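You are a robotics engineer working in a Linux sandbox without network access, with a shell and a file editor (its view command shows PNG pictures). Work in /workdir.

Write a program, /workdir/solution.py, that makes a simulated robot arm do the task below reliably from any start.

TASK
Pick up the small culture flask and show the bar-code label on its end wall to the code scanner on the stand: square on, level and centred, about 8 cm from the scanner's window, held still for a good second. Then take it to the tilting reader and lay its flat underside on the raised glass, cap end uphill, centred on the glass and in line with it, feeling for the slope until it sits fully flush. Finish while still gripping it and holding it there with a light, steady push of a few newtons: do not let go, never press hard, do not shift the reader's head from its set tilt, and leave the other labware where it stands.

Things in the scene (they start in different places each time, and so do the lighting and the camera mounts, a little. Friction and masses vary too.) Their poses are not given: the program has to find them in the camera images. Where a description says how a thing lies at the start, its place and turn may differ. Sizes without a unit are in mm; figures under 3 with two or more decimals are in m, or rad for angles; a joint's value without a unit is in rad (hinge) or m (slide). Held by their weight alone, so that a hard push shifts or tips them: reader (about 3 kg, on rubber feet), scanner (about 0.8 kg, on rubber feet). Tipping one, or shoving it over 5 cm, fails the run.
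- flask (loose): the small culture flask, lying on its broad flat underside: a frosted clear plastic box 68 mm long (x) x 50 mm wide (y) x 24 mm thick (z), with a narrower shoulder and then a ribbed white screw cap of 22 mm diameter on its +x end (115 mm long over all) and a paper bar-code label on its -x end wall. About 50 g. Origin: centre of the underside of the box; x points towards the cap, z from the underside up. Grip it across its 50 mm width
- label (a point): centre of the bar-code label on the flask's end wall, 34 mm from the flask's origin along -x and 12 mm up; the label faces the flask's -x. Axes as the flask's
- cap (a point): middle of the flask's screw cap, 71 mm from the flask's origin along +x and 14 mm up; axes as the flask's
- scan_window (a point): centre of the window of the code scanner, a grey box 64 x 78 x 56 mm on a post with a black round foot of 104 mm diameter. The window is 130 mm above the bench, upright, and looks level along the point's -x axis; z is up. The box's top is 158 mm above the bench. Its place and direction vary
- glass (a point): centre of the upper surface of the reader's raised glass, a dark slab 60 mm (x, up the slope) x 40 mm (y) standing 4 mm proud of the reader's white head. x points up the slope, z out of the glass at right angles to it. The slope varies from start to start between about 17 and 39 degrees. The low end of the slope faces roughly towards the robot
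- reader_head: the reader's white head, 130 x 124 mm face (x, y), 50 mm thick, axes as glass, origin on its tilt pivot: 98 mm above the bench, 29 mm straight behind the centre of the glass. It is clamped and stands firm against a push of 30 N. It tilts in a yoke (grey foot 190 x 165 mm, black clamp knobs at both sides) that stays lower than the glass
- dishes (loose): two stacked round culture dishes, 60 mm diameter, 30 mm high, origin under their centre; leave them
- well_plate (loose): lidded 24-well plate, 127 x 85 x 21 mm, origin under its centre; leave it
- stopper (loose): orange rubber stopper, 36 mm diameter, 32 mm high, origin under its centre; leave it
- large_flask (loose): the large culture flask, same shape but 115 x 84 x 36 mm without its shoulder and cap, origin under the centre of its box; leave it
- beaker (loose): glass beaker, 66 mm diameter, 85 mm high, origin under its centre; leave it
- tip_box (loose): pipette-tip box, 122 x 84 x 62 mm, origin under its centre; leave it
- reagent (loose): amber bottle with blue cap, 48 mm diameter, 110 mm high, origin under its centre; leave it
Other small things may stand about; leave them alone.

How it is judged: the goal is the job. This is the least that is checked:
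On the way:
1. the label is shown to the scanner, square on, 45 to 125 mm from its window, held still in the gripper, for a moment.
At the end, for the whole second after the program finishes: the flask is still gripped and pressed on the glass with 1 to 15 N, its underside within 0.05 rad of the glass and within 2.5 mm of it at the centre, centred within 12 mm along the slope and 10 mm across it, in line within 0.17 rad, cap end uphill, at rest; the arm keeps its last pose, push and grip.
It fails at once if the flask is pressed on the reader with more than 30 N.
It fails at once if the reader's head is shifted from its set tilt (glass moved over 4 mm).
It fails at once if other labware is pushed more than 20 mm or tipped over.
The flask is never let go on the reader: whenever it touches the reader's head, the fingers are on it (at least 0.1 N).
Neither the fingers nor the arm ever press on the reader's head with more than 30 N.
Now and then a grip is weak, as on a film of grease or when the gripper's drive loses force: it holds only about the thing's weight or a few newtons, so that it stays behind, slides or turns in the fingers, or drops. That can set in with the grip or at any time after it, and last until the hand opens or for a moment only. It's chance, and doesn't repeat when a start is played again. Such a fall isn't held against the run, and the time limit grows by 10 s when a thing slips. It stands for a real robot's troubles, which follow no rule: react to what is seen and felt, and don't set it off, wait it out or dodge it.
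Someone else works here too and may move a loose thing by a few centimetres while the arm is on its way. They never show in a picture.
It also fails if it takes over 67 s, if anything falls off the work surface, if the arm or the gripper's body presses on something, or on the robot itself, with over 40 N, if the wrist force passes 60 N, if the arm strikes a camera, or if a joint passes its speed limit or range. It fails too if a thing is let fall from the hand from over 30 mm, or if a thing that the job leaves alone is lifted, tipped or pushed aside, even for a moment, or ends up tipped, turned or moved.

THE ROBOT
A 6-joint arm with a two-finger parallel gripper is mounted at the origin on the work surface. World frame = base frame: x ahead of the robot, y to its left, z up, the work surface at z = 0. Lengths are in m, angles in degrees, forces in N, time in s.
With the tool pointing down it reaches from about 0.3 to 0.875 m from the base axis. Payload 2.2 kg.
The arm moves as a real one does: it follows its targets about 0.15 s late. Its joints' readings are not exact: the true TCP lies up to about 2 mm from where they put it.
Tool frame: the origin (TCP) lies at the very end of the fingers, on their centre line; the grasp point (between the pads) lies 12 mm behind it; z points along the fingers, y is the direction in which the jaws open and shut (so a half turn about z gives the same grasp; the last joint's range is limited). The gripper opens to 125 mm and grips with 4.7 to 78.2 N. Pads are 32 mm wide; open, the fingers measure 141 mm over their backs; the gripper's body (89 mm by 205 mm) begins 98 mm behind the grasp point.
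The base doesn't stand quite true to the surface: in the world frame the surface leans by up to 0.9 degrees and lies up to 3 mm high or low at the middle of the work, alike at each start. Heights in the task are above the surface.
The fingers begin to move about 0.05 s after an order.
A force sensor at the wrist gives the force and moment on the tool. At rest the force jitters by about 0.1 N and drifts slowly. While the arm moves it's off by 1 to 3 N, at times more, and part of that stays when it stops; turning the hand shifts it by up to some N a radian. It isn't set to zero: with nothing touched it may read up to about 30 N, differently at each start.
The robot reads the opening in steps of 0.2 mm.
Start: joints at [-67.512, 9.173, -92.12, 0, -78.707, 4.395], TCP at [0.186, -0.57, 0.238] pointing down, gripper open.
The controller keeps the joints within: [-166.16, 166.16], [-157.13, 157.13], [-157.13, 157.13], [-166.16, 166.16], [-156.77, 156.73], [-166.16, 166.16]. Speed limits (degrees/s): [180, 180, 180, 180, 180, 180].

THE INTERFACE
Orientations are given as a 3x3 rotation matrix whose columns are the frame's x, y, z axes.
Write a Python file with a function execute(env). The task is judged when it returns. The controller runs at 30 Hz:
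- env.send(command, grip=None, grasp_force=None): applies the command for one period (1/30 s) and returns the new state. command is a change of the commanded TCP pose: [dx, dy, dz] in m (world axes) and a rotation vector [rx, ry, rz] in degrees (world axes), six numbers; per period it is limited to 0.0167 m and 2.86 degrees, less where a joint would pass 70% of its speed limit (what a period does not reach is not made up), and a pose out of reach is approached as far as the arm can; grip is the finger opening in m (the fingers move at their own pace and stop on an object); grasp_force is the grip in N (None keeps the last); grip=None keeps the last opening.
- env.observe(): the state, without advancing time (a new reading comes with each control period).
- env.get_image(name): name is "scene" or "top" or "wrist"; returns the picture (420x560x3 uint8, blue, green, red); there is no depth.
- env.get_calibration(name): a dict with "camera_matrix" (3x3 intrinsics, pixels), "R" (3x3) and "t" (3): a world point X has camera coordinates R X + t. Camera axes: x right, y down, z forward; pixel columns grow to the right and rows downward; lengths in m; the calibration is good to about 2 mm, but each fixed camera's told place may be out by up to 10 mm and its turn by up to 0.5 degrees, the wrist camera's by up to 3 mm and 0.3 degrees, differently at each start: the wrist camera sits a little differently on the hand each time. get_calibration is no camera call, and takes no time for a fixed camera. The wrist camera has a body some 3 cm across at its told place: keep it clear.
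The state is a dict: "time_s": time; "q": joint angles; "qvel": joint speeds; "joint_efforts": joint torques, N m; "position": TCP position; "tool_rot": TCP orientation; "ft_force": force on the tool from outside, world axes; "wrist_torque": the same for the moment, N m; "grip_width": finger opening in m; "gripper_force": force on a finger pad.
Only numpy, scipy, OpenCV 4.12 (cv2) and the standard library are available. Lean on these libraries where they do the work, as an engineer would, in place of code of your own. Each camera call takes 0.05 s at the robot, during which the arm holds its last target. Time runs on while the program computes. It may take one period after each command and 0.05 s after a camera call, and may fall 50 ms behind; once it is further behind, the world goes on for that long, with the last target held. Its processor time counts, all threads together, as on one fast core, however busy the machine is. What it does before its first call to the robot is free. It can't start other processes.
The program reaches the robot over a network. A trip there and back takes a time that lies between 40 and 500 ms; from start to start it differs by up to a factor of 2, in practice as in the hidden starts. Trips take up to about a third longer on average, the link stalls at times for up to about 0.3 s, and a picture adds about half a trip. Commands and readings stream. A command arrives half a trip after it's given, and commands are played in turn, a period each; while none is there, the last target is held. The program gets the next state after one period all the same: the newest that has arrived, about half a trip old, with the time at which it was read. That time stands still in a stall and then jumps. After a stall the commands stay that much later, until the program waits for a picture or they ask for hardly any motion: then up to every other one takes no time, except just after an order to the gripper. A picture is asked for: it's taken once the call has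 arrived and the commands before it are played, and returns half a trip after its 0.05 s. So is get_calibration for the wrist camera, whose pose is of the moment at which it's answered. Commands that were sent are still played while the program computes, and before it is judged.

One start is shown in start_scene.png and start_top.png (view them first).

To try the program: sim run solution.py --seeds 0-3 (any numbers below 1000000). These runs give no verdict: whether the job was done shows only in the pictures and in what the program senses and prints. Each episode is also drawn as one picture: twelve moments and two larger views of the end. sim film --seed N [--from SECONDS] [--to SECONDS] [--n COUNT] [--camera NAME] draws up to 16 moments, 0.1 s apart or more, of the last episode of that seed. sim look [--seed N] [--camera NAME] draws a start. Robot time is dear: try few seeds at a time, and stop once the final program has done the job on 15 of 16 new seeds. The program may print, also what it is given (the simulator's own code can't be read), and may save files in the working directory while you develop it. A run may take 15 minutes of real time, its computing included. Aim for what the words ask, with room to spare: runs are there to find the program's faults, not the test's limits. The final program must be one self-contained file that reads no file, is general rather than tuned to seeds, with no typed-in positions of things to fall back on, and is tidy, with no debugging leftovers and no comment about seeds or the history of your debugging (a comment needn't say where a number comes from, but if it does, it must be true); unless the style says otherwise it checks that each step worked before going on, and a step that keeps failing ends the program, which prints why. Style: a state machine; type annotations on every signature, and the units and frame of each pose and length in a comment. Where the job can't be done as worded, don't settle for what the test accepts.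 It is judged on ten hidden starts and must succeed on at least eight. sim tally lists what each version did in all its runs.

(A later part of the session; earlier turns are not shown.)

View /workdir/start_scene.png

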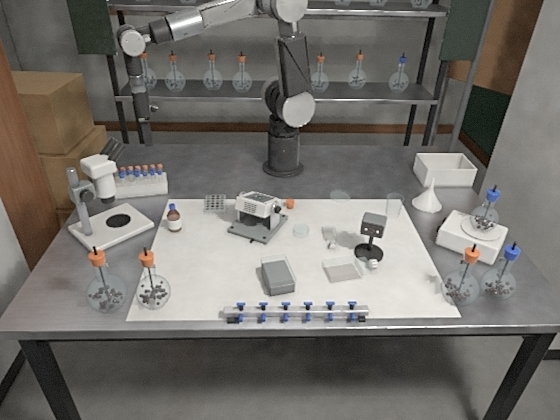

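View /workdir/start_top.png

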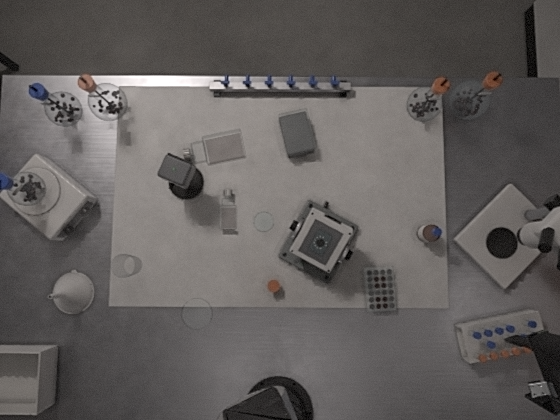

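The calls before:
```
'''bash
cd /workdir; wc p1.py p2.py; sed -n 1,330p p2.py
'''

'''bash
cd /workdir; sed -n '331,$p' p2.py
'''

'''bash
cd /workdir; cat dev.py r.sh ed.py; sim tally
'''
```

```text
  508  3458 26448 p1.py
  711  4183 35771 p2.py
 1219  7641 62219 total


# ---------------------------------------------------------------------------- the arm
# The "hand" frame is the tool frame turned half a turn about x: origin at the fingertips, z up
# the fingers, x towards the wrist camera. A flask gripped from above has the hand's axes.
HAND = pose(roll=np.pi)                 # hand in tool, and tool in hand
PERIOD = 1 / 30                         # s
SENSOR_HEIGHT = 0.285                   # m, the force sensor up hand z
FULL_OPENING = 0.125                    # m
GRIP_FORCE = 35.0                       # N
WEAK_GRIP = 0.8 * GRIP_FORCE            # N on a pad, below which the grip has failed


class StepFailed(Exception):
    """A step did not work."""


class Slipped(StepFailed):
    """The flask is no longer held as it was gripped."""


def coordinates(hand: Array) -> Array:
    """x, y, z (m, world), yaw, pitch, roll (rad) of a hand pose.

    Yaw is taken within half a turn of the bearing, as the last joint's range demands.
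    """
    yaw, pitch, roll = Rotation.from_matrix(hand[:3, :3]).as_euler("ZYX")
    return np.r_[hand[:3, 3], bearing(hand) + wrap(yaw - bearing(hand)), pitch, roll]


def path(start: Array, end: Array, shares: Array) -> Iterator[Array]:
    """Hand poses (world) at shares (0 to 1) of the straight way from start to end."""
    first, last = coordinates(start), coordinates(end)
    for share in shares:
        here = first + share * (last - first)
        yield pose(here[:3], *here[3:])


class Arm:
    """Streams hand poses (world frame) to the robot and reads its sensors."""

    def __init__(self, env: Any) -> None:
        self.env = env
        self.fixed_views = [self.view_of(env.get_image(name), env.get_calibration(name))
                            for name in ("top", "scene")]
        wrist = self.view_of(np.empty(0), env.get_calibration("wrist"))
        self.state = env.observe()
        self.matrix = wrist.matrix
        self.mount = np.linalg.inv(self.hand) @ wrist.camera    # wrist camera in hand
        self.target = self.hand                                 # commanded hand in world
        self.fresh = True               # the last step brought a new reading
        self.carrying = False           # watch the grip at every step
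        self.zero = np.zeros(6)         # N and N m, world axes: the sensor with nothing touched

    @staticmethod
    def view_of(image: Array, calibration: dict[str, Any]) -> View:
        """A picture with the calibration that the robot gives for it."""
        world = np.eye(4)
        world[:3, :3], world[:3, 3] = calibration["R"], calibration["t"]
        return View(image, np.asarray(calibration["camera_matrix"]), np.linalg.inv(world))

    @property
    def time(self) -> float:
        """Time of the newest reading (s)."""
        return self.state["time_s"]

    @property
    def hand(self) -> Array:
        """Measured hand in world."""
        tool = np.eye(4)
        tool[:3, :3], tool[:3, 3] = self.state["tool_rot"], self.state["position"]
        return tool @ HAND

    @property
    def load(self) -> Array:
        """Force (N) and moment at the sensor (N m) since the last tare, world axes."""
        return np.r_[self.state["ft_force"], self.state["wrist_torque"]] - self.zero

    def has_flask(self) -> bool:
        """Whether the fingers stand a flask's width apart."""
        return abs(self.state["grip_width"] - FLASK_WIDTH) < 0.003

    def step(self, target: Array | None = None, grip: float | None = None,
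             force: float | None = None) -> None:
        """One control period towards a nearby hand pose; grip is an opening (m), force in N."""
        target = self.target if target is None else target
        turn = Rotation.from_matrix(target[:3, :3] @ self.target[:3, :3].T).as_rotvec(degrees=True)
        before = self.time
        self.state = self.env.send(np.r_[target[:3, 3] - self.target[:3, 3], turn],
                                   grip=grip, grasp_force=force)
        self.target, self.fresh = target, self.time > before
        if self.carrying and (not self.has_flask() or self.state["gripper_force"] < WEAK_GRIP):
            raise Slipped("the grip went slack")

    def wait(self, seconds: float) -> Array:
        """Hold the target; returns the mean load (N, N m, world axes) over that time."""
        end, loads = self.time + seconds, []
        while self.time < end:
            self.step()
            if self.fresh:
                loads.append(self.load)
        return np.mean(loads, axis=0)

    def tare(self, seconds: float = 0.2) -> None:
        """Take the present load as zero."""
        self.zero = self.zero + self.wait(seconds)

    def glide(self, goal: Array, speed: float = 0.42, grip: float | None = None) -> None:
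        """Stream a smooth straight move to a hand pose, peaking at speed (m/s)."""
        length = np.linalg.norm(goal[:3, 3] - self.target[:3, 3])
        turn = np.linalg.norm((coordinates(goal) - coordinates(self.target))[3:])
        seconds = max(np.pi / 2 * length / speed, np.pi / 2 * turn / np.radians(75),
                      2.0 * np.sqrt(length), 0.2)
        phases = np.linspace(0, np.pi, int(seconds / PERIOD) + 2)[1:]
        for hand in path(self.target, goal, (1 - np.cos(phases)) / 2):
            self.step(hand, grip)

    def settle(self) -> bool:
        """Wait in free space until the arm rests; False if it rests off its target.

        The target is then taken from where the arm is.
        """
        moving, limit = self.time, self.time + 3
        while self.time - moving < 0.8 and self.time < limit:
            self.step()
            error = difference(self.target, self.hand)
            if np.abs(self.state["qvel"]).max() > 1.0:      # degrees/s
                moving = self.time
            elif np.linalg.norm(error[:3]) < 0.0008 and np.linalg.norm(error[3:]) < 0.004:
                return True
        self.target = self.hand
        return False

    def move(self, goal: Array, speed: float = 0.42, grip: float | None = None) -> None:
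        """Go to a hand pose in free space and rest there."""
        for _ in range(2):
            self.glide(goal, speed, grip)
            if self.settle():
                return
        if np.linalg.norm(difference(goal, self.hand)[:3]) > 0.004:
            raise StepFailed("the arm cannot reach its goal")

    def rise(self, height: float, speed: float = 0.42) -> None:
        """Start straight up to at least a world height (m)."""
        if self.target[2, 3] < height - 0.005:
            self.glide(at_height(self.target, height), speed)

    def creep(self, direction: Array, distance: float, speed: float, limit: float) -> bool:
        """Advance up to distance (m) along a world direction at speed (m/s); True on meeting limit (N).

        The target never gets far ahead of the newest reading, which bounds the force of a
        contact however late the readings come. On contact that lead is taken back.
        """
        lead = max(0.3 * speed, 0.0008)    # m
        start, end = self.target[:3, 3].copy(), self.time + 2 + 4 * distance / speed
        pressed = 0
        while self.time < end:
            sent = (self.target[:3, 3] - start) @ direction
            made = (self.hand[:3, 3] - start) @ direction
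            if self.fresh:
                pressed = pressed + 1 if -self.load[:3] @ direction > limit else 0
            if pressed >= 2:
                self.step(pose(direction * min(made + 0.0001 - sent, 0)) @ self.target)
                return True
            if sent > distance - 1e-6 and made > distance - max(lead / 2, 0.0007):
                return False
            advance = 0 if pressed else np.clip(min(distance, made + lead) - sent, 0, speed * PERIOD)
            self.step(pose(direction * advance) @ self.target)
        raise StepFailed("the arm is held up")

    def set_fingers(self, opening: float, force: float = GRIP_FORCE) -> None:
        """Bring the fingers gently to an opening (m), or onto what is between them."""
        width = self.state["grip_width"]
        for order in np.linspace(width, opening, int(abs(opening - width) / 0.003) + 2):
            self.step(grip=float(order), force=force)
        limit = self.time + 1.5
        while self.time < limit:
            width = self.state["grip_width"]
            self.wait(0.15)
            if abs(self.state["grip_width"] - width) < 0.0003 and (
                    abs(width - opening) < 0.002 or (opening < width and self.has_flask())):
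                return

    def look(self) -> View:
        """A wrist picture; the arm must be at rest."""
        image = self.env.get_image("wrist")
        self.state = self.env.observe()
        return View(image, self.matrix, self.hand @ self.mount)

    def above(self, place: Array, distance: float) -> Array:
        """Hand in world that puts the wrist camera distance (m) up the z axis of a world pose."""
        return place @ pose(np.array([0, 0, distance]) - self.mount[:3, 3])


# ---------------------------------------------------------------------------- grasp planning
TIP_HEIGHT = 0.005                      # m, fingertips above the underside of the flask
FINGER_GAP = 0.010                      # m, between an open finger and the flask


def block(frame: Array, half: Sequence[float]) -> Array:
    """World points (m) filling a box of half sizes (m) centred on a world pose."""
    axes = [np.linspace(-size, size, int(size / 0.005) + 2) for size in half]
    return transform(frame, np.stack(np.meshgrid(*axes), axis=-1).reshape(-1, 3))


def obstacles(glass: Array, scanner: Array) -> Array:
    """World points (m) of the reader's head, yoke and knobs and of the scanner's box."""
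    head = glass @ pose((0, 0, -PIVOT_DEPTH))
    pivot = pose(head[:3, 3], heading(head))
    return np.vstack([block(head, (0.065, 0.062, 0.025)), block(pivot, (0.028, 0.074, 0.028)),
                      block(pivot, (0.014, 0.089, 0.014)),
                      block(scanner @ pose((0, 0, -0.028)), (0.038, 0.039, 0.028))])


def clearance(hand: Array, opening: float, points: Array, loaded: bool = False) -> float:
    """Least distance (m) from the gripper, and the flask if loaded, to world points; below 0 inside."""
    x, y, z = transform(np.linalg.inv(hand), points).T
    parts = [[np.abs(x) - 0.045, np.abs(y) - 0.103, 0.108 - z],                         # body
             [np.abs(x) - 0.016, np.abs(y) - opening / 2 - 0.008 - 0.13 * z, -z]]       # fingers
    if loaded:
        parts.append([np.abs(x - 0.024) - 0.06, np.abs(y) - FLASK_WIDTH / 2, -TIP_HEIGHT - z])
    return float(np.max(parts, axis=1).min())


@dataclass
class Grasp:
    """A way to bring the open fingers down around the flask."""
    hand: Array         # pose: hand in flask
    opening: float      # m
    draw: float         # m along flask y: how far the flask must be drawn to be gripped upright


def plan_grasp(flask: Array, points: Array) -> Grasp:
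    """The plainest grasp of a flask (world pose) that keeps the gripper off world points.

    Close to an obstacle the hand leans or stands away from it, to draw the flask clear first.
    """
    narrow, wanted = FLASK_WIDTH + 2 * FINGER_GAP, 0.008
    upright = Grasp(pose((0, 0, TIP_HEIGHT)), narrow, 0.0)
    if clearance(flask @ upright.hand, narrow, points) > wanted:
        return upright
    draw = next((y for size in np.arange(0.004, 0.08, 0.002) for y in (size, -size)
                 if clearance(flask @ pose((0, y, TIP_HEIGHT)), narrow, points) > wanted + 0.003), 0)
    options = []
    for lean, shift in ((0, 0.006), (6, 0), (10, 0), (12, 0.008), (12, 0.018), (12, 0.027)):
        lean, opening = np.radians(lean), narrow + 2 * shift
        height = max(TIP_HEIGHT, (opening / 2 + 0.008) * np.sin(lean) + 0.002)
        hand = pose((0, np.sign(draw) * shift, height), roll=-np.sign(draw) * lean)
        options.append((min(clearance(flask @ hand, opening, points), wanted),
                        Grasp(hand, opening, draw)))
    room, grasp = max(options, key=lambda option: option[0])
    if room < 0.003 or not draw:
        raise StepFailed("the flask lies too close to the reader or the scanner")
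    return grasp


# ---------------------------------------------------------------------------- the job
TRAVEL_HEIGHT = 0.20                    # m, world z of the fingertips: over everything on the mat
OVERVIEW_HEIGHT = 0.33                  # m, the same, to look for a lost flask
LOWEST_CARRY = 0.135                    # m, the same, over the loose labware only
CARRY_SPEED = 0.32                      # m/s
SCAN_DISTANCE = 0.080                   # m, window to label
SCAN_TIME = 1.4                         # s
PUSH = (3.0, 8.0)                       # N, flask on glass: the band that counts as light
FLUSH = np.radians(0.35)                # rad, how far from the felt slope the flask may rest
STANDOFF = 0.008                        # m, flask over glass before feeling for it
GLASS_HALF = np.array([0.030, 0.020])   # m, glass x and y
WRIST_RANGE = np.radians(155)           # rad, hand yaw either side of its bearing
DOWN = np.array([0.0, 0.0, -1.0])       # world
TIME_LIMIT = 67.0                       # s
SLIP_ALLOWANCE = 10.0                   # s more, once the flask has slipped
MAX_TRIES = 5                           # failures of one step that end the job


class State(Enum):
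    """The steps of the job."""
    FIND_READER = auto()
    FIND_SCANNER = auto()
    FIND_FLASK = auto()
    REACH = auto()
    DRAW_CLEAR = auto()
    GRIP = auto()
    SHOW_LABEL = auto()
    APPROACH_GLASS = auto()
    FEEL_SLOPE = auto()
    PRESS = auto()
    SET_DOWN = auto()
    DONE = auto()
    FAILED = auto()


class Job:
    """The state machine: each step checks its own result and returns the next state."""

    def __init__(self, env: Any) -> None:
        self.arm = Arm(env)
        top, scene = self.arm.fixed_views
        self.reader_guesses = spot_readers(top)             # glass in world
        self.scanner_guesses = spot_scanners(top, scene)    # scanner in world
        self.bench = 0.0                # m, world z of the bench
        self.bench_felt = False
        self.flask_guesses = self.guess_flasks(top, pose((*BENCH_MIDDLE, 0)), 0.55)    # flask in world
        self.glass = np.eye(4)          # glass in world
        self.scanner = np.eye(4)        # scanner in world
        self.obstacles = np.empty((0, 3))   # m, world: points of the reader and the scanner
        self.flask = self.flask_guesses[0]  # flask in world, where it last lay
        self.pickup = np.eye(4)         # hand in world, where it grips the flask
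        self.grasp = Grasp(np.eye(4), FULL_OPENING, 0.0)
        self.held = np.eye(4)           # flask in hand
        self.gripped_view = top         # wrist picture of the flask as it was gripped
        self.felt = np.zeros(2)         # rad about glass x and y: felt slope less seen slope
        self.scanned = False
        self.deadline = TIME_LIMIT      # s

    def run(self) -> None:
        """Work through the states until the job is done or a step keeps failing."""
        steps: dict[State, Callable[[], State]] = {
            State.FIND_READER: self.find_reader, State.FIND_SCANNER: self.find_scanner,
            State.FIND_FLASK: self.find_flask, State.REACH: self.reach,
            State.DRAW_CLEAR: self.draw_clear, State.GRIP: self.grip,
            State.SHOW_LABEL: self.show_label, State.APPROACH_GLASS: self.approach_glass,
            State.FEEL_SLOPE: self.feel_slope, State.PRESS: self.press,
            State.SET_DOWN: self.set_down}
        retry = {State.REACH: State.FIND_FLASK, State.DRAW_CLEAR: State.FIND_FLASK,
                 State.GRIP: State.SET_DOWN, State.FEEL_SLOPE: State.APPROACH_GLASS,
                 State.PRESS: State.APPROACH_GLASS}
        failures = dict.fromkeys(State, 0)
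        state = State.FIND_READER
        while state in steps:
            print(f"{self.arm.time:5.1f} s  {state.name}")
```

```text
            try:
                state = steps[state]()
            except StepFailed as failure:
                print(f"{self.arm.time:5.1f} s  {state.name} failed: {failure}")
                failures[state] += 1
                if failures[state] >= MAX_TRIES:
                    print(f"Giving up: {state.name} keeps failing ({failure}).")
                    state = State.FAILED
                elif isinstance(failure, Slipped):
                    state = State.SET_DOWN
                else:
                    state = retry.get(state, state)
        print(f"{self.arm.time:5.1f} s  {state.name}")

    # ------------------------------------------------------------------------ finding things
    def find_reader(self) -> State:
        """Measure the glass from two sides with the wrist camera."""
        arm = self.arm
        rough = self.reader_guesses[0]
        self.reader_guesses.append(self.reader_guesses.pop(0))
        arm.rise(TRAVEL_HEIGHT)
        arm.glide(at_height(pose(rough[:3, 3], heading(rough)) @ pose((-0.04, 0, 0)), 0.23))
        arm.settle()
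        first = arm.look()
        glass, seen = locate_reader(first, rough)
        if seen < 0.6:
            raise StepFailed("the reader is not in the wrist picture")
        if abs(wrap(heading(glass) - bearing(glass))) > np.radians(70):
            raise StepFailed("the reader's low end does not face the robot")
        arm.move(glass @ pose((-0.03, 0, 0.085)))
        self.glass, seen = fit_edges([first, arm.look()], READER_EDGES, glass, range(6), (7, 4, 2))
        slope = np.arcsin(self.glass[2, 0])
        if seen < 0.6 or not np.radians(12) < slope < np.radians(44):
            raise StepFailed("the two pictures of the reader disagree")
        print(f"         glass at {self.glass[:3, 3].round(4)} m, slope {np.degrees(slope):.1f} deg")
        arm.rise(TRAVEL_HEIGHT + 0.02)
        return State.FIND_SCANNER

    def find_scanner(self) -> State:
        """Measure the scanner from above, then its height and its front from a second side."""
        arm = self.arm
        rough = self.scanner_guesses[0]
        self.scanner_guesses.append(self.scanner_guesses.pop(0))
        scanner = pose(rough[:3, 3], bearing(rough) / 2)
        for _ in range(2):
            arm.move(arm.above(pose(scanner[:3, 3], bearing(rough) / 2), 0.27))
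            first = arm.look()
            scanner, seen = locate_scanner(first, scanner)
            if np.linalg.norm(scanner[:2, 3] - first.camera[:2, 3]) < 0.03:
                break
        if seen < 0.35:
            raise StepFailed("the scanner is not in the wrist picture")
        arm.move(scanner @ pose((0.07, 0, 0.07), pitch=np.radians(12)))
        second = arm.look()
        lamp, green = find_lamp(second, scanner, 0.03)
        if green < LAMP_TINT:
            raise StepFailed("the scanner's lamp is not in the second picture")
        lamp = crossing([(first.camera[:3, 3], transform(scanner, [0, 0, LAMP_RISE])),
                         (second.camera[:3, 3], lamp)])
        self.scanner = pose(lamp - [0, 0, LAMP_RISE], heading(scanner))
        if abs(self.scanner[2, 3] - SCANNER_TOP) > 0.015 or not shows_window(second, self.scanner):
            raise StepFailed("the scanner's window is not where it should be")
        print(f"         scanner at {self.scanner[:3, 3].round(4)} m, "
              f"facing {np.degrees(heading(self.scanner)):.1f} deg")
        self.obstacles = obstacles(self.glass, self.scanner)
        return State.FIND_FLASK

    def guess_flasks(self, overview: View, around: Array, half: float) -> list[Array]:
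        """Likely rough poses of the flask within half m of a world pose, best first."""
        found = spot_flasks(overview, at_height(around, self.bench), half, 0.005,
                            np.radians(np.arange(0, 360, 12)), 3)
        return [place for score, place in found if score > found[0][0] - 0.15]

    def find_flask(self) -> State:
        """Look down on the likeliest place and find the flask near it."""
        arm = self.arm
        arm.rise(TRAVEL_HEIGHT)
        if not self.flask_guesses:
            high = pose((*self.flask[:2, 3], OVERVIEW_HEIGHT), bearing(self.flask))
            arm.move(high @ pose((-0.1, 0, 0)), grip=FULL_OPENING)
            self.flask_guesses = self.guess_flasks(arm.look(), self.flask, 0.4)
        rough = self.flask_guesses.pop(0)
        turn = np.clip(wrap(heading(rough) - bearing(rough)), -2.0, 2.0)
        arm.move(pose((*rough[:2, 3], TRAVEL_HEIGHT), bearing(rough) + turn), grip=FULL_OPENING)
        flask, seen = locate_flask(arm.look(), at_height(rough, self.bench), 0.15)
        if seen < FLASK_SEEN:
            raise StepFailed("the flask is not in the wrist picture")
        self.flask = flask
        return State.REACH

    # ------------------------------------------------------------------------ handling the flask
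    def reach(self) -> State:
        """Bring the open fingers down around the flask, checking that it stays put."""
        arm = self.arm
        self.flask_guesses = [self.flask]
        if abs(wrap(heading(self.flask) - bearing(self.flask))) > WRIST_RANGE:
            raise StepFailed("the flask points at the robot, beyond the wrist's range")
        self.grasp = plan_grasp(self.flask, self.obstacles)
        grasp, opening = self.grasp.hand, self.grasp.opening
        hover = pose((0, 0, 0.034))     # over the grasp: the fingertips clear the low labware
        over = at_height(self.flask @ grasp, TRAVEL_HEIGHT)
        if np.linalg.norm(difference(arm.target, over) * [1, 1, 1, 0.1, 0.1, 0.1]) > 0.02:
            arm.glide(over, grip=opening)
        arm.move(hover @ self.flask @ grasp, 0.3, opening)
        self.sight_flask()
        arm.tare(0.1)
        arm.glide(hover @ self.flask @ grasp)
        if arm.creep(DOWN, hover[2, 3] - (0 if self.bench_felt else 0.002), 0.017, 4.0):
            if arm.hand[2, 3] > self.bench + grasp[2, 3] + 0.004:
                raise StepFailed("a finger met something on the way down")
        if not self.bench_felt:
            if not arm.creep(DOWN, 0.018, 0.006, 3.0):
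                raise StepFailed("the bench is not where it should be")
            self.bench = arm.hand[2, 3] - (opening / 2 + 0.004) * abs(grasp[2, 1])
            self.bench_felt = True
            self.flask = at_height(self.flask, self.bench)
        self.pickup = at_height(arm.target, self.bench + grasp[2, 3])
        arm.move(self.pickup)
        self.sight_flask()
        return State.DRAW_CLEAR if self.grasp.draw else State.GRIP

    def sight_flask(self) -> None:
        """Update the lying flask's pose, which must still suit the planned grasp."""
        flask, seen = fit_flask(self.arm.look(), self.flask)
        if seen < FLASK_SEEN or np.any(np.abs(difference(self.flask, flask)[[0, 1, 5]])
                                       > (0.009, 0.005, 0.1)):
            raise StepFailed("the flask has moved")
        self.flask = flask

    def draw_clear(self) -> State:
        """Slide the flask away from an obstacle between loose fingers, and stand the hand upright."""
        arm, play = self.arm, 0.003     # m either side of the flask
        arm.set_fingers(FLASK_WIDTH + 2 * play + 0.002)
        way = self.grasp.draw + np.sign(self.grasp.draw) * play - self.grasp.hand[1, 3]
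        arm.move(pose(self.flask[:3, 1] * way) @ arm.target, 0.05)
        arm.set_fingers(FLASK_WIDTH + 2 * FINGER_GAP)
        self.flask = self.flask @ pose((0, self.grasp.draw, 0))
        self.pickup = self.flask @ pose((0, 0, TIP_HEIGHT))
        return self.regrip()

    def regrip(self) -> State:
        """Go on to grip if the flask lies between the open fingers, or else to look for it."""
        self.arm.move(self.pickup)
        self.flask_guesses = [self.flask]
        flask, seen = fit_flask(self.arm.look(), self.flask, 0.1)
        x, y, _, _, _, yaw = np.abs(difference(self.pickup, flask))
        if seen < FLASK_SEEN or x > 0.008 or y > 0.007 or yaw > 0.2:
            return State.FIND_FLASK
        self.flask = flask
        return State.GRIP

    def grip(self) -> State:
        """Close the fingers, measure how the flask sits between them, and lift it."""
        arm = self.arm
        arm.set_fingers(FLASK_WIDTH - 0.015)
        if not arm.has_flask():
            raise StepFailed("the fingers missed the flask")
        self.gripped_view = arm.look()
        along = difference(arm.hand, self.flask)[0]
        flask, seen = fit_flask(self.gripped_view, at_height(arm.hand @ pose((along, 0, 0)), self.bench))
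        self.held = pose(difference(arm.hand, flask)[:3])
        self.flask = pose(flask[:3, 3], heading(flask))
        self.flask_guesses = [self.flask]
        if seen < FLASK_SEEN or abs(self.held[0, 3]) > 0.012:
            raise StepFailed("the flask sits badly between the fingers")
        arm.carrying = True
        arm.move(pose((0, 0, 0.025)) @ arm.target, CARRY_SPEED)
        self.check_hold()
        return State.APPROACH_GLASS if self.scanned else State.SHOW_LABEL

    def slide_in_hand(self) -> tuple[float, bool]:
        """How far (m) the flask has slid along hand x since the grip, and whether it is still level.

        The camera looks from a little to one side, so a cap that rises or sinks moves sideways.
        """
        before, flask_in_camera = self.gripped_view, np.linalg.inv(self.arm.mount) @ self.held
        (sideways, down), likeness = cap_shift(before, before.camera @ flask_in_camera, self.arm.look())
        slide = -down * transform(flask_in_camera, CAP_TOP)[2] / before.matrix[1, 1]
        return slide, likeness > 0.68 and abs(sideways) < 0.9 + 0.05 * abs(down)

    def check_hold(self) -> None:
        """Fail if the flask has slid or turned between the fingers."""
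        slide, level = self.slide_in_hand()
        if not level or abs(slide) > 0.002:
            self.deadline = TIME_LIMIT + SLIP_ALLOWANCE
            raise Slipped("the flask has shifted between the fingers")

    def hand_for(self, flask: Array) -> Array:
        """Hand in world that brings the held flask to a world pose."""
        return flask @ np.linalg.inv(self.held)

    def carry(self, goal: Array) -> None:
        """Start the held flask on its way to over a hand pose (world), as low as is safe."""
        arm = self.arm
        for height in np.linspace(LOWEST_CARRY, TRAVEL_HEIGHT, 3):
            start, end = (at_height(hand, max(hand[2, 3], height)) for hand in (arm.target, goal))
            if all(clearance(hand, FLASK_WIDTH, self.obstacles[::3], True) > 0.03
                   for hand in path(start, end, np.linspace(0, 1, 16))):
                break
        arm.rise(height, CARRY_SPEED)
        arm.glide(end, CARRY_SPEED)

    def show_label(self) -> State:
        """Hold the label still, square on and centred in front of the scanner's window."""
        arm = self.arm
        label = self.scanner @ pose(WINDOW) @ pose((SCAN_DISTANCE, 0, 0))
        goal = self.hand_for(label @ pose(np.negative(LABEL)))
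        self.carry(goal)
        arm.move(goal, CARRY_SPEED)
        arm.wait(SCAN_TIME)
        self.check_hold()
        self.scanned = True
        return State.APPROACH_GLASS

    def approach_glass(self) -> State:
        """Bring the flask's underside just over the glass and parallel to it."""
        arm = self.arm
        self.back_off()
        self.carry(self.hand_for(self.glass @ pose((0, 0, 0.09))))
        arm.move(self.hand_for(self.glass @ pose((0, 0, STANDOFF))), 0.2)
        self.check_hold()
        return State.FEEL_SLOPE

    def back_off(self) -> None:
        """If the hand is at the reader, leave it at right angles to the glass."""
        x, y, z = difference(self.glass, self.arm.target)[:3]
        if np.hypot(x, y) < 0.04 and z < 0.06:
            self.arm.glide(pose(self.glass[:3, 2] * (0.07 - z)) @ self.arm.target, 0.2)

    def on_glass(self, hand: Array) -> Array:
        """The held flask's offset from the glass (m and rad, glass axes) for a hand in world."""
        return difference(self.glass, hand @ self.held)

    def contact(self, load: Array) -> tuple[float, Array]:
        """Push on the underside (N) and its centre (m, flask x and y) for a load in world axes."""
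        axes = self.arm.hand[:3, :3]
        force = load[:3] @ axes
        moment = load[3:] @ axes + np.cross([0, 0, SENSOR_HEIGHT] - self.held[:3, 3], force)
        return float(force[2]), np.array([-moment[1], moment[0]]) / max(force[2], 1.0)

    def tip(self, pivot: Array, turn: Array, lift: float = 0.0) -> None:
        """One step that turns the flask (rad about its x and y) and lifts it (m).

        pivot is a point of its underside (m, flask x and y).
        """
        edge = pose((*pivot, 0))
        flask = nudged(self.arm.target @ self.held @ edge, np.array([0, 0, lift, *turn, 0]))
        self.arm.step(self.hand_for(flask @ np.linalg.inv(edge)))

    def feel_slope(self) -> State:
        """Touch the glass and tip the flask about its touching edge until it bears on both sides.

        While the flask is askew, the push acts at an edge of the glass. The tilt at which it
        leaves that edge for the middle is the slope, found for roll and pitch each.
        """
        arm, normal = self.arm, self.glass[:3, 2]
        arm.tare(0.4)
        if not (arm.creep(-normal, STANDOFF - 0.003, 0.0042, 1.5)
                or arm.creep(-normal, 0.009, 0.002, 1.2)):
            self.check_hold()
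            raise StepFailed("the glass is not where it should be")
        load, began, sunk = arm.wait(0.25), arm.time, 0.0
        way, found = np.zeros(2), np.zeros(2, bool)
        while not found.all():
            if arm.time > began + 9:
                raise StepFailed("the flask will not lie flush")
            if not arm.fresh:
                arm.step()
                continue
            load = load + 0.4 * (arm.load - load)
            push, centre = self.contact(load)
            pivot = np.clip(centre, -GLASS_HALF, GLASS_HALF)
            share = (centre / GLASS_HALF)[::-1] * (1, -1)   # the roll and pitch that close the gap
            firm = push > 2.5           # enough for the centre to be trusted
            way = np.where(firm & (way == 0), np.sign(share), way)
            now = firm & ~found & (share * way < 0.35)
            measured, sent = self.on_glass(arm.hand), self.on_glass(arm.target)
            self.felt = np.where(now, measured[3:5], self.felt)
            found |= now
            pace = np.radians(min(0.4 + 0.12 * (arm.time - began), 1.2)) * (push > 1.2)     # rad/s
            turn = np.where(found, now * (self.felt - sent[3:5]), way * pace * PERIOD)
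            sink = push < PUSH[0] and measured[2] - sent[2] < (0.00025 if way.all() and pace else 0.0006)
            lift = 0.00035 * PERIOD * (int(push > 9) - int(sink))
            sunk -= lift
            if sunk > 0.0014:
                raise Slipped("the flask gives way between the fingers")
            self.tip(pivot, turn, lift)
        return State.PRESS

    def press(self) -> State:
        """End with the flask at the felt slope under a light, steady push.

        Joint friction makes small corrections jerky, so a wrong push is mended by lifting the
        flask a little and touching again, faster or slower.
        """
        arm, speed = self.arm, 0.0010       # m/s
        for attempt in range(4):
            if attempt:
                self.touch_again(speed)
            arm.wait(0.35)
            push, _ = self.contact(arm.wait(0.2))
            if PUSH[0] < push < PUSH[1] and self.rests_flush(push):
                return State.DONE
            if arm.time > self.deadline - 5 and push > 1:
                print(f"Giving up: no time left to trim the push; holding it at {push:.1f} N.")
                return State.FAILED
            if attempt:
                speed *= np.clip(np.mean(PUSH) / max(push, 1.0), 0.6, 1.6)
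        if push < PUSH[0]:
            raise Slipped("the grip cannot bear the push")
        raise StepFailed("the push will not settle")

    def touch_again(self, speed: float) -> None:
        """Lift the flask just off the glass and bring it back at speed (m/s), at the felt slope."""
        arm = self.arm
        height, pressed = self.on_glass(arm.hand)[2], True      # m, along glass z
        for lift in np.arange(0.0002, 0.005, 0.0025 * PERIOD):
            arm.step(self.hand_for(nudged(self.glass, np.r_[0, 0, height + lift, self.felt, 0])))
            pressed = self.contact(arm.load)[0] > 0.6
            if not pressed and lift > 0.001:
                break
        if pressed:
            raise StepFailed("the flask does not come off the glass")
        arm.creep(-self.glass[:3, 2], max(lift - 0.001, 0.0), 0.003, 1.2)
        if not arm.creep(-self.glass[:3, 2], 0.004, speed, 1.2):
            raise Slipped("the flask gives way between the fingers")

    def rests_flush(self, first_push: float) -> bool:
        """Watch the flask for a while: held as gripped, centred, flush, the push (N) unchanged."""
        self.check_hold()
        push, centre = self.contact(self.arm.wait(0.5))
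        offset = self.on_glass(self.arm.hand)
        good = (PUSH[0] < push < PUSH[1] and abs(push - first_push) < 0.7
                and np.abs(offset[:3]).max() < 0.007 and np.abs(offset[3:5] - self.felt).max() < FLUSH)
        if good:
            print(f"         push {push:.1f} N at {(centre * 1000).round()} mm; felt slope "
                  f"{np.degrees(self.felt).round(2)} deg from the seen one")
        return good

    def set_down(self) -> State:
        """Put a badly held flask back where it was picked up, and open the hand for a new grip."""
        arm, opening = self.arm, FLASK_WIDTH + 2 * FINGER_GAP
        arm.carrying = False
        last_held = arm.target
        if np.linalg.norm(arm.target[:2, 3] - self.pickup[:2, 3]) > 0.01:
            self.back_off()
            height = TRAVEL_HEIGHT + 0.03       # m: room for a flask that hangs cap down
            for goal in (at_height(arm.target, height), at_height(self.pickup, height), self.pickup):
                if arm.has_flask():
                    last_held = (arm.target + goal) / 2
                    arm.glide(at_height(goal, max(goal[2, 3], self.pickup[2, 3] + 0.075)), CARRY_SPEED)
        elif arm.target[2, 3] > self.pickup[2, 3] + 0.08 and arm.has_flask():
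            arm.glide(pose((0, 0, 0.075)) @ self.pickup, CARRY_SPEED)
        arm.settle()
        if not arm.has_flask():
            arm.set_fingers(opening)
            self.flask = pose((*last_held[:2, 3], self.bench), heading(self.pickup))
            self.flask_guesses, self.deadline = [self.flask], TIME_LIMIT + SLIP_ALLOWANCE
            return State.FIND_FLASK
        slide = 0.0
        if arm.target[2, 3] > self.pickup[2, 3] + 0.002:
            slide, level = self.slide_in_hand()
            if level:
                arm.move(at_height(self.pickup, min(arm.target[2, 3], self.pickup[2, 3] + 0.009)), 0.2)
            else:
                slide = 0.0
            arm.tare(0.1)
            if arm.creep(DOWN, arm.target[2, 3] - self.pickup[2, 3], 0.016 if level else 0.022, 3.0):
                arm.step(force=5.0)     # a loose grip lets the bench turn the flask flat
                arm.creep(DOWN, arm.target[2, 3] - self.pickup[2, 3], 0.018, 10.0)
        arm.set_fingers(opening)
        self.flask = self.flask @ pose((slide, 0, 0))
        self.flask_guesses = [self.flask]
        if arm.target[2, 3] > self.pickup[2, 3] + 0.004 or abs(slide) > 0.008:
            return State.FIND_FLASK
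        return self.regrip()


def execute(env: Any) -> None:
    """Do the job."""
    Job(env).run()
```

```text


# ---- development wrapper
import pickle as _pk, time as _tm
np.set_printoptions(precision=4,suppress=True,linewidth=170)
_D={'views':[],'log':[]}
_look,_step=Arm.look,Arm.step
def _l(self):
    v=_look(self);_D['views'].append((v.image,v.matrix,v.camera,self.time,self.hand));return v
def _s(self,*a,**k):
    try:_step(self,*a,**k)
    finally:_D['log'].append((self.state,self.target,self.load))
Arm.look,Arm.step=_l,_s
_fe=fit_edges
def _wrap(name):
    f=globals()[name]
    def g(*a,**k):
        t=_tm.process_time();r=f(*a,**k);print(f'           [{name} v{len(_D["views"])-1} seen {r[1]:.2f} at {r[0][:3,3]*1000} yaw {np.degrees(heading(r[0])):.1f} cpu {_tm.process_time()-t:.2f}]');return r
    globals()[name]=g
for _n in('locate_reader','locate_scanner','fit_flask'):_wrap(_n)
def fit_edges(views,model,guess,free,*a):
    r=_fe(views,model,guess,free,*a)
    if tuple(free) in((1,),) or len(free)==6:print(f'           [fit v{len(_D["views"])-1} seen {r[1]:.2f} d',(difference(guess,r[0])*[1e3,1e3,1e3,57.3,57.3,57.3]).round(1),'grip',round(_D['log'][-1][0]['gripper_force'],1),']')
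    return r
_cs=cap_shift
def cap_shift(*a):
    r=_cs(*a);print(f'           [cap v{len(_D["views"])-1}',r[0],round(r[1],2),'grip',round(_D['log'][-1][0]['gripper_force'],1),']');return r
def execute(env):
    j=Job(env)
    try:
        j.run()
        j.arm.carrying=False
        print('after end:',*[(round(c[0],1),(c[1]*1e3).round().tolist()) for c in [j.contact(j.arm.wait(.3)) for i in range(4)]])
    finally:
        _D['fixed']=[(v.image,v.matrix,v.camera) for v in j.arm.fixed_views];_D.update(glass=j.glass,scanner=j.scanner,held=j.held,bench=j.bench)
        n=f'd/run_{int(_tm.time()*1000)%10**8}.pkl';print('saved',n,'bench',round(j.bench,4),'held',j.held[:3,3]);_pk.dump(_D,open(n,'wb'))
sim run ${2:-t.py} --seeds $1 > last.log; grep -v -E 'locate_|fit v|fit_flask|\[cap|drawn|printed|glass at|scanner at' last.log | sed -E 's/\(forces smoothed[^)]*\)//' | awk '/ s  [A-Z_]+$/{printf "%s %s | ",$1,$3;next}{print}'
grep -h '\[cap' last.log | awk '{print $(NF-3)}' | sort -n | head -3 | xargs echo lowest cap likeness
class Ed:
    def __init__(s,f):s.f=f;s.s=open(f).read()
    def rep(s,a,b):
        assert s.s.count(a)==1,(a,s.s.count(a));s.s=s.s.replace(a,b);s.w()
    def between(s,a,b,new):
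        i=s.s.index(a);j=s.s.index(b,i) if b else len(s.s);s.s=s.s[:i]+new+s.s[j:];s.w()
    def w(s):open(s.f,'w').write(s.s)
version 1, e1.py: 1 runs, on seeds 0; peak wrist force 2 N, highest fall 0 mm, largest shift of a thing to be left alone 0 mm
version 2, e2.py: 1 runs, on seeds 0; peak wrist force 11 N, highest fall 0 mm, largest shift of a thing to be left alone 0 mm
version 3, t.py: 1 runs, on seeds 0; peak wrist force 18 N, highest fall 0 mm, largest shift of a thing to be left alone 0 mm
version 4, t.py: 3 runs, on seeds 1-3; peak wrist force 11 N, highest fall 0 mm, largest shift of a thing to be left alone 0 mm
version 5, t.py: 4 runs, on seeds 2-5; peak wrist force 11 N, highest fall 0 mm, largest shift of a thing to be left alone 0 mm
version 6, t.py: 4 runs, on seeds 2,4-5,34; peak wrist force 17 N, highest fall 5 mm, largest shift of a thing to be left alone 0 mm
version 7, t.py: 4 runs, on seeds 4,6-7,34; peak wrist force 13 N, highest fall 0 mm, largest shift of a thing to be left alone 0 mm
version 8, t.py: 8 runs, on seeds 8-15; peak wrist force 17 N, highest fall 0 mm, largest shift of a thing to be left alone 0 mm
version 9, ti.py: 3 runs, on seeds 0,3,7; peak wrist force 11 N, highest fall 135 mm, largest shift of a thing to be left alone 0 mm
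version 10, ti.py: 3 runs, on seeds 0,3,7; peak wrist force 12 N, highest fall 106 mm, largest shift of a thing to be left alone 0 mm
The program as it stands hasn't run.
```

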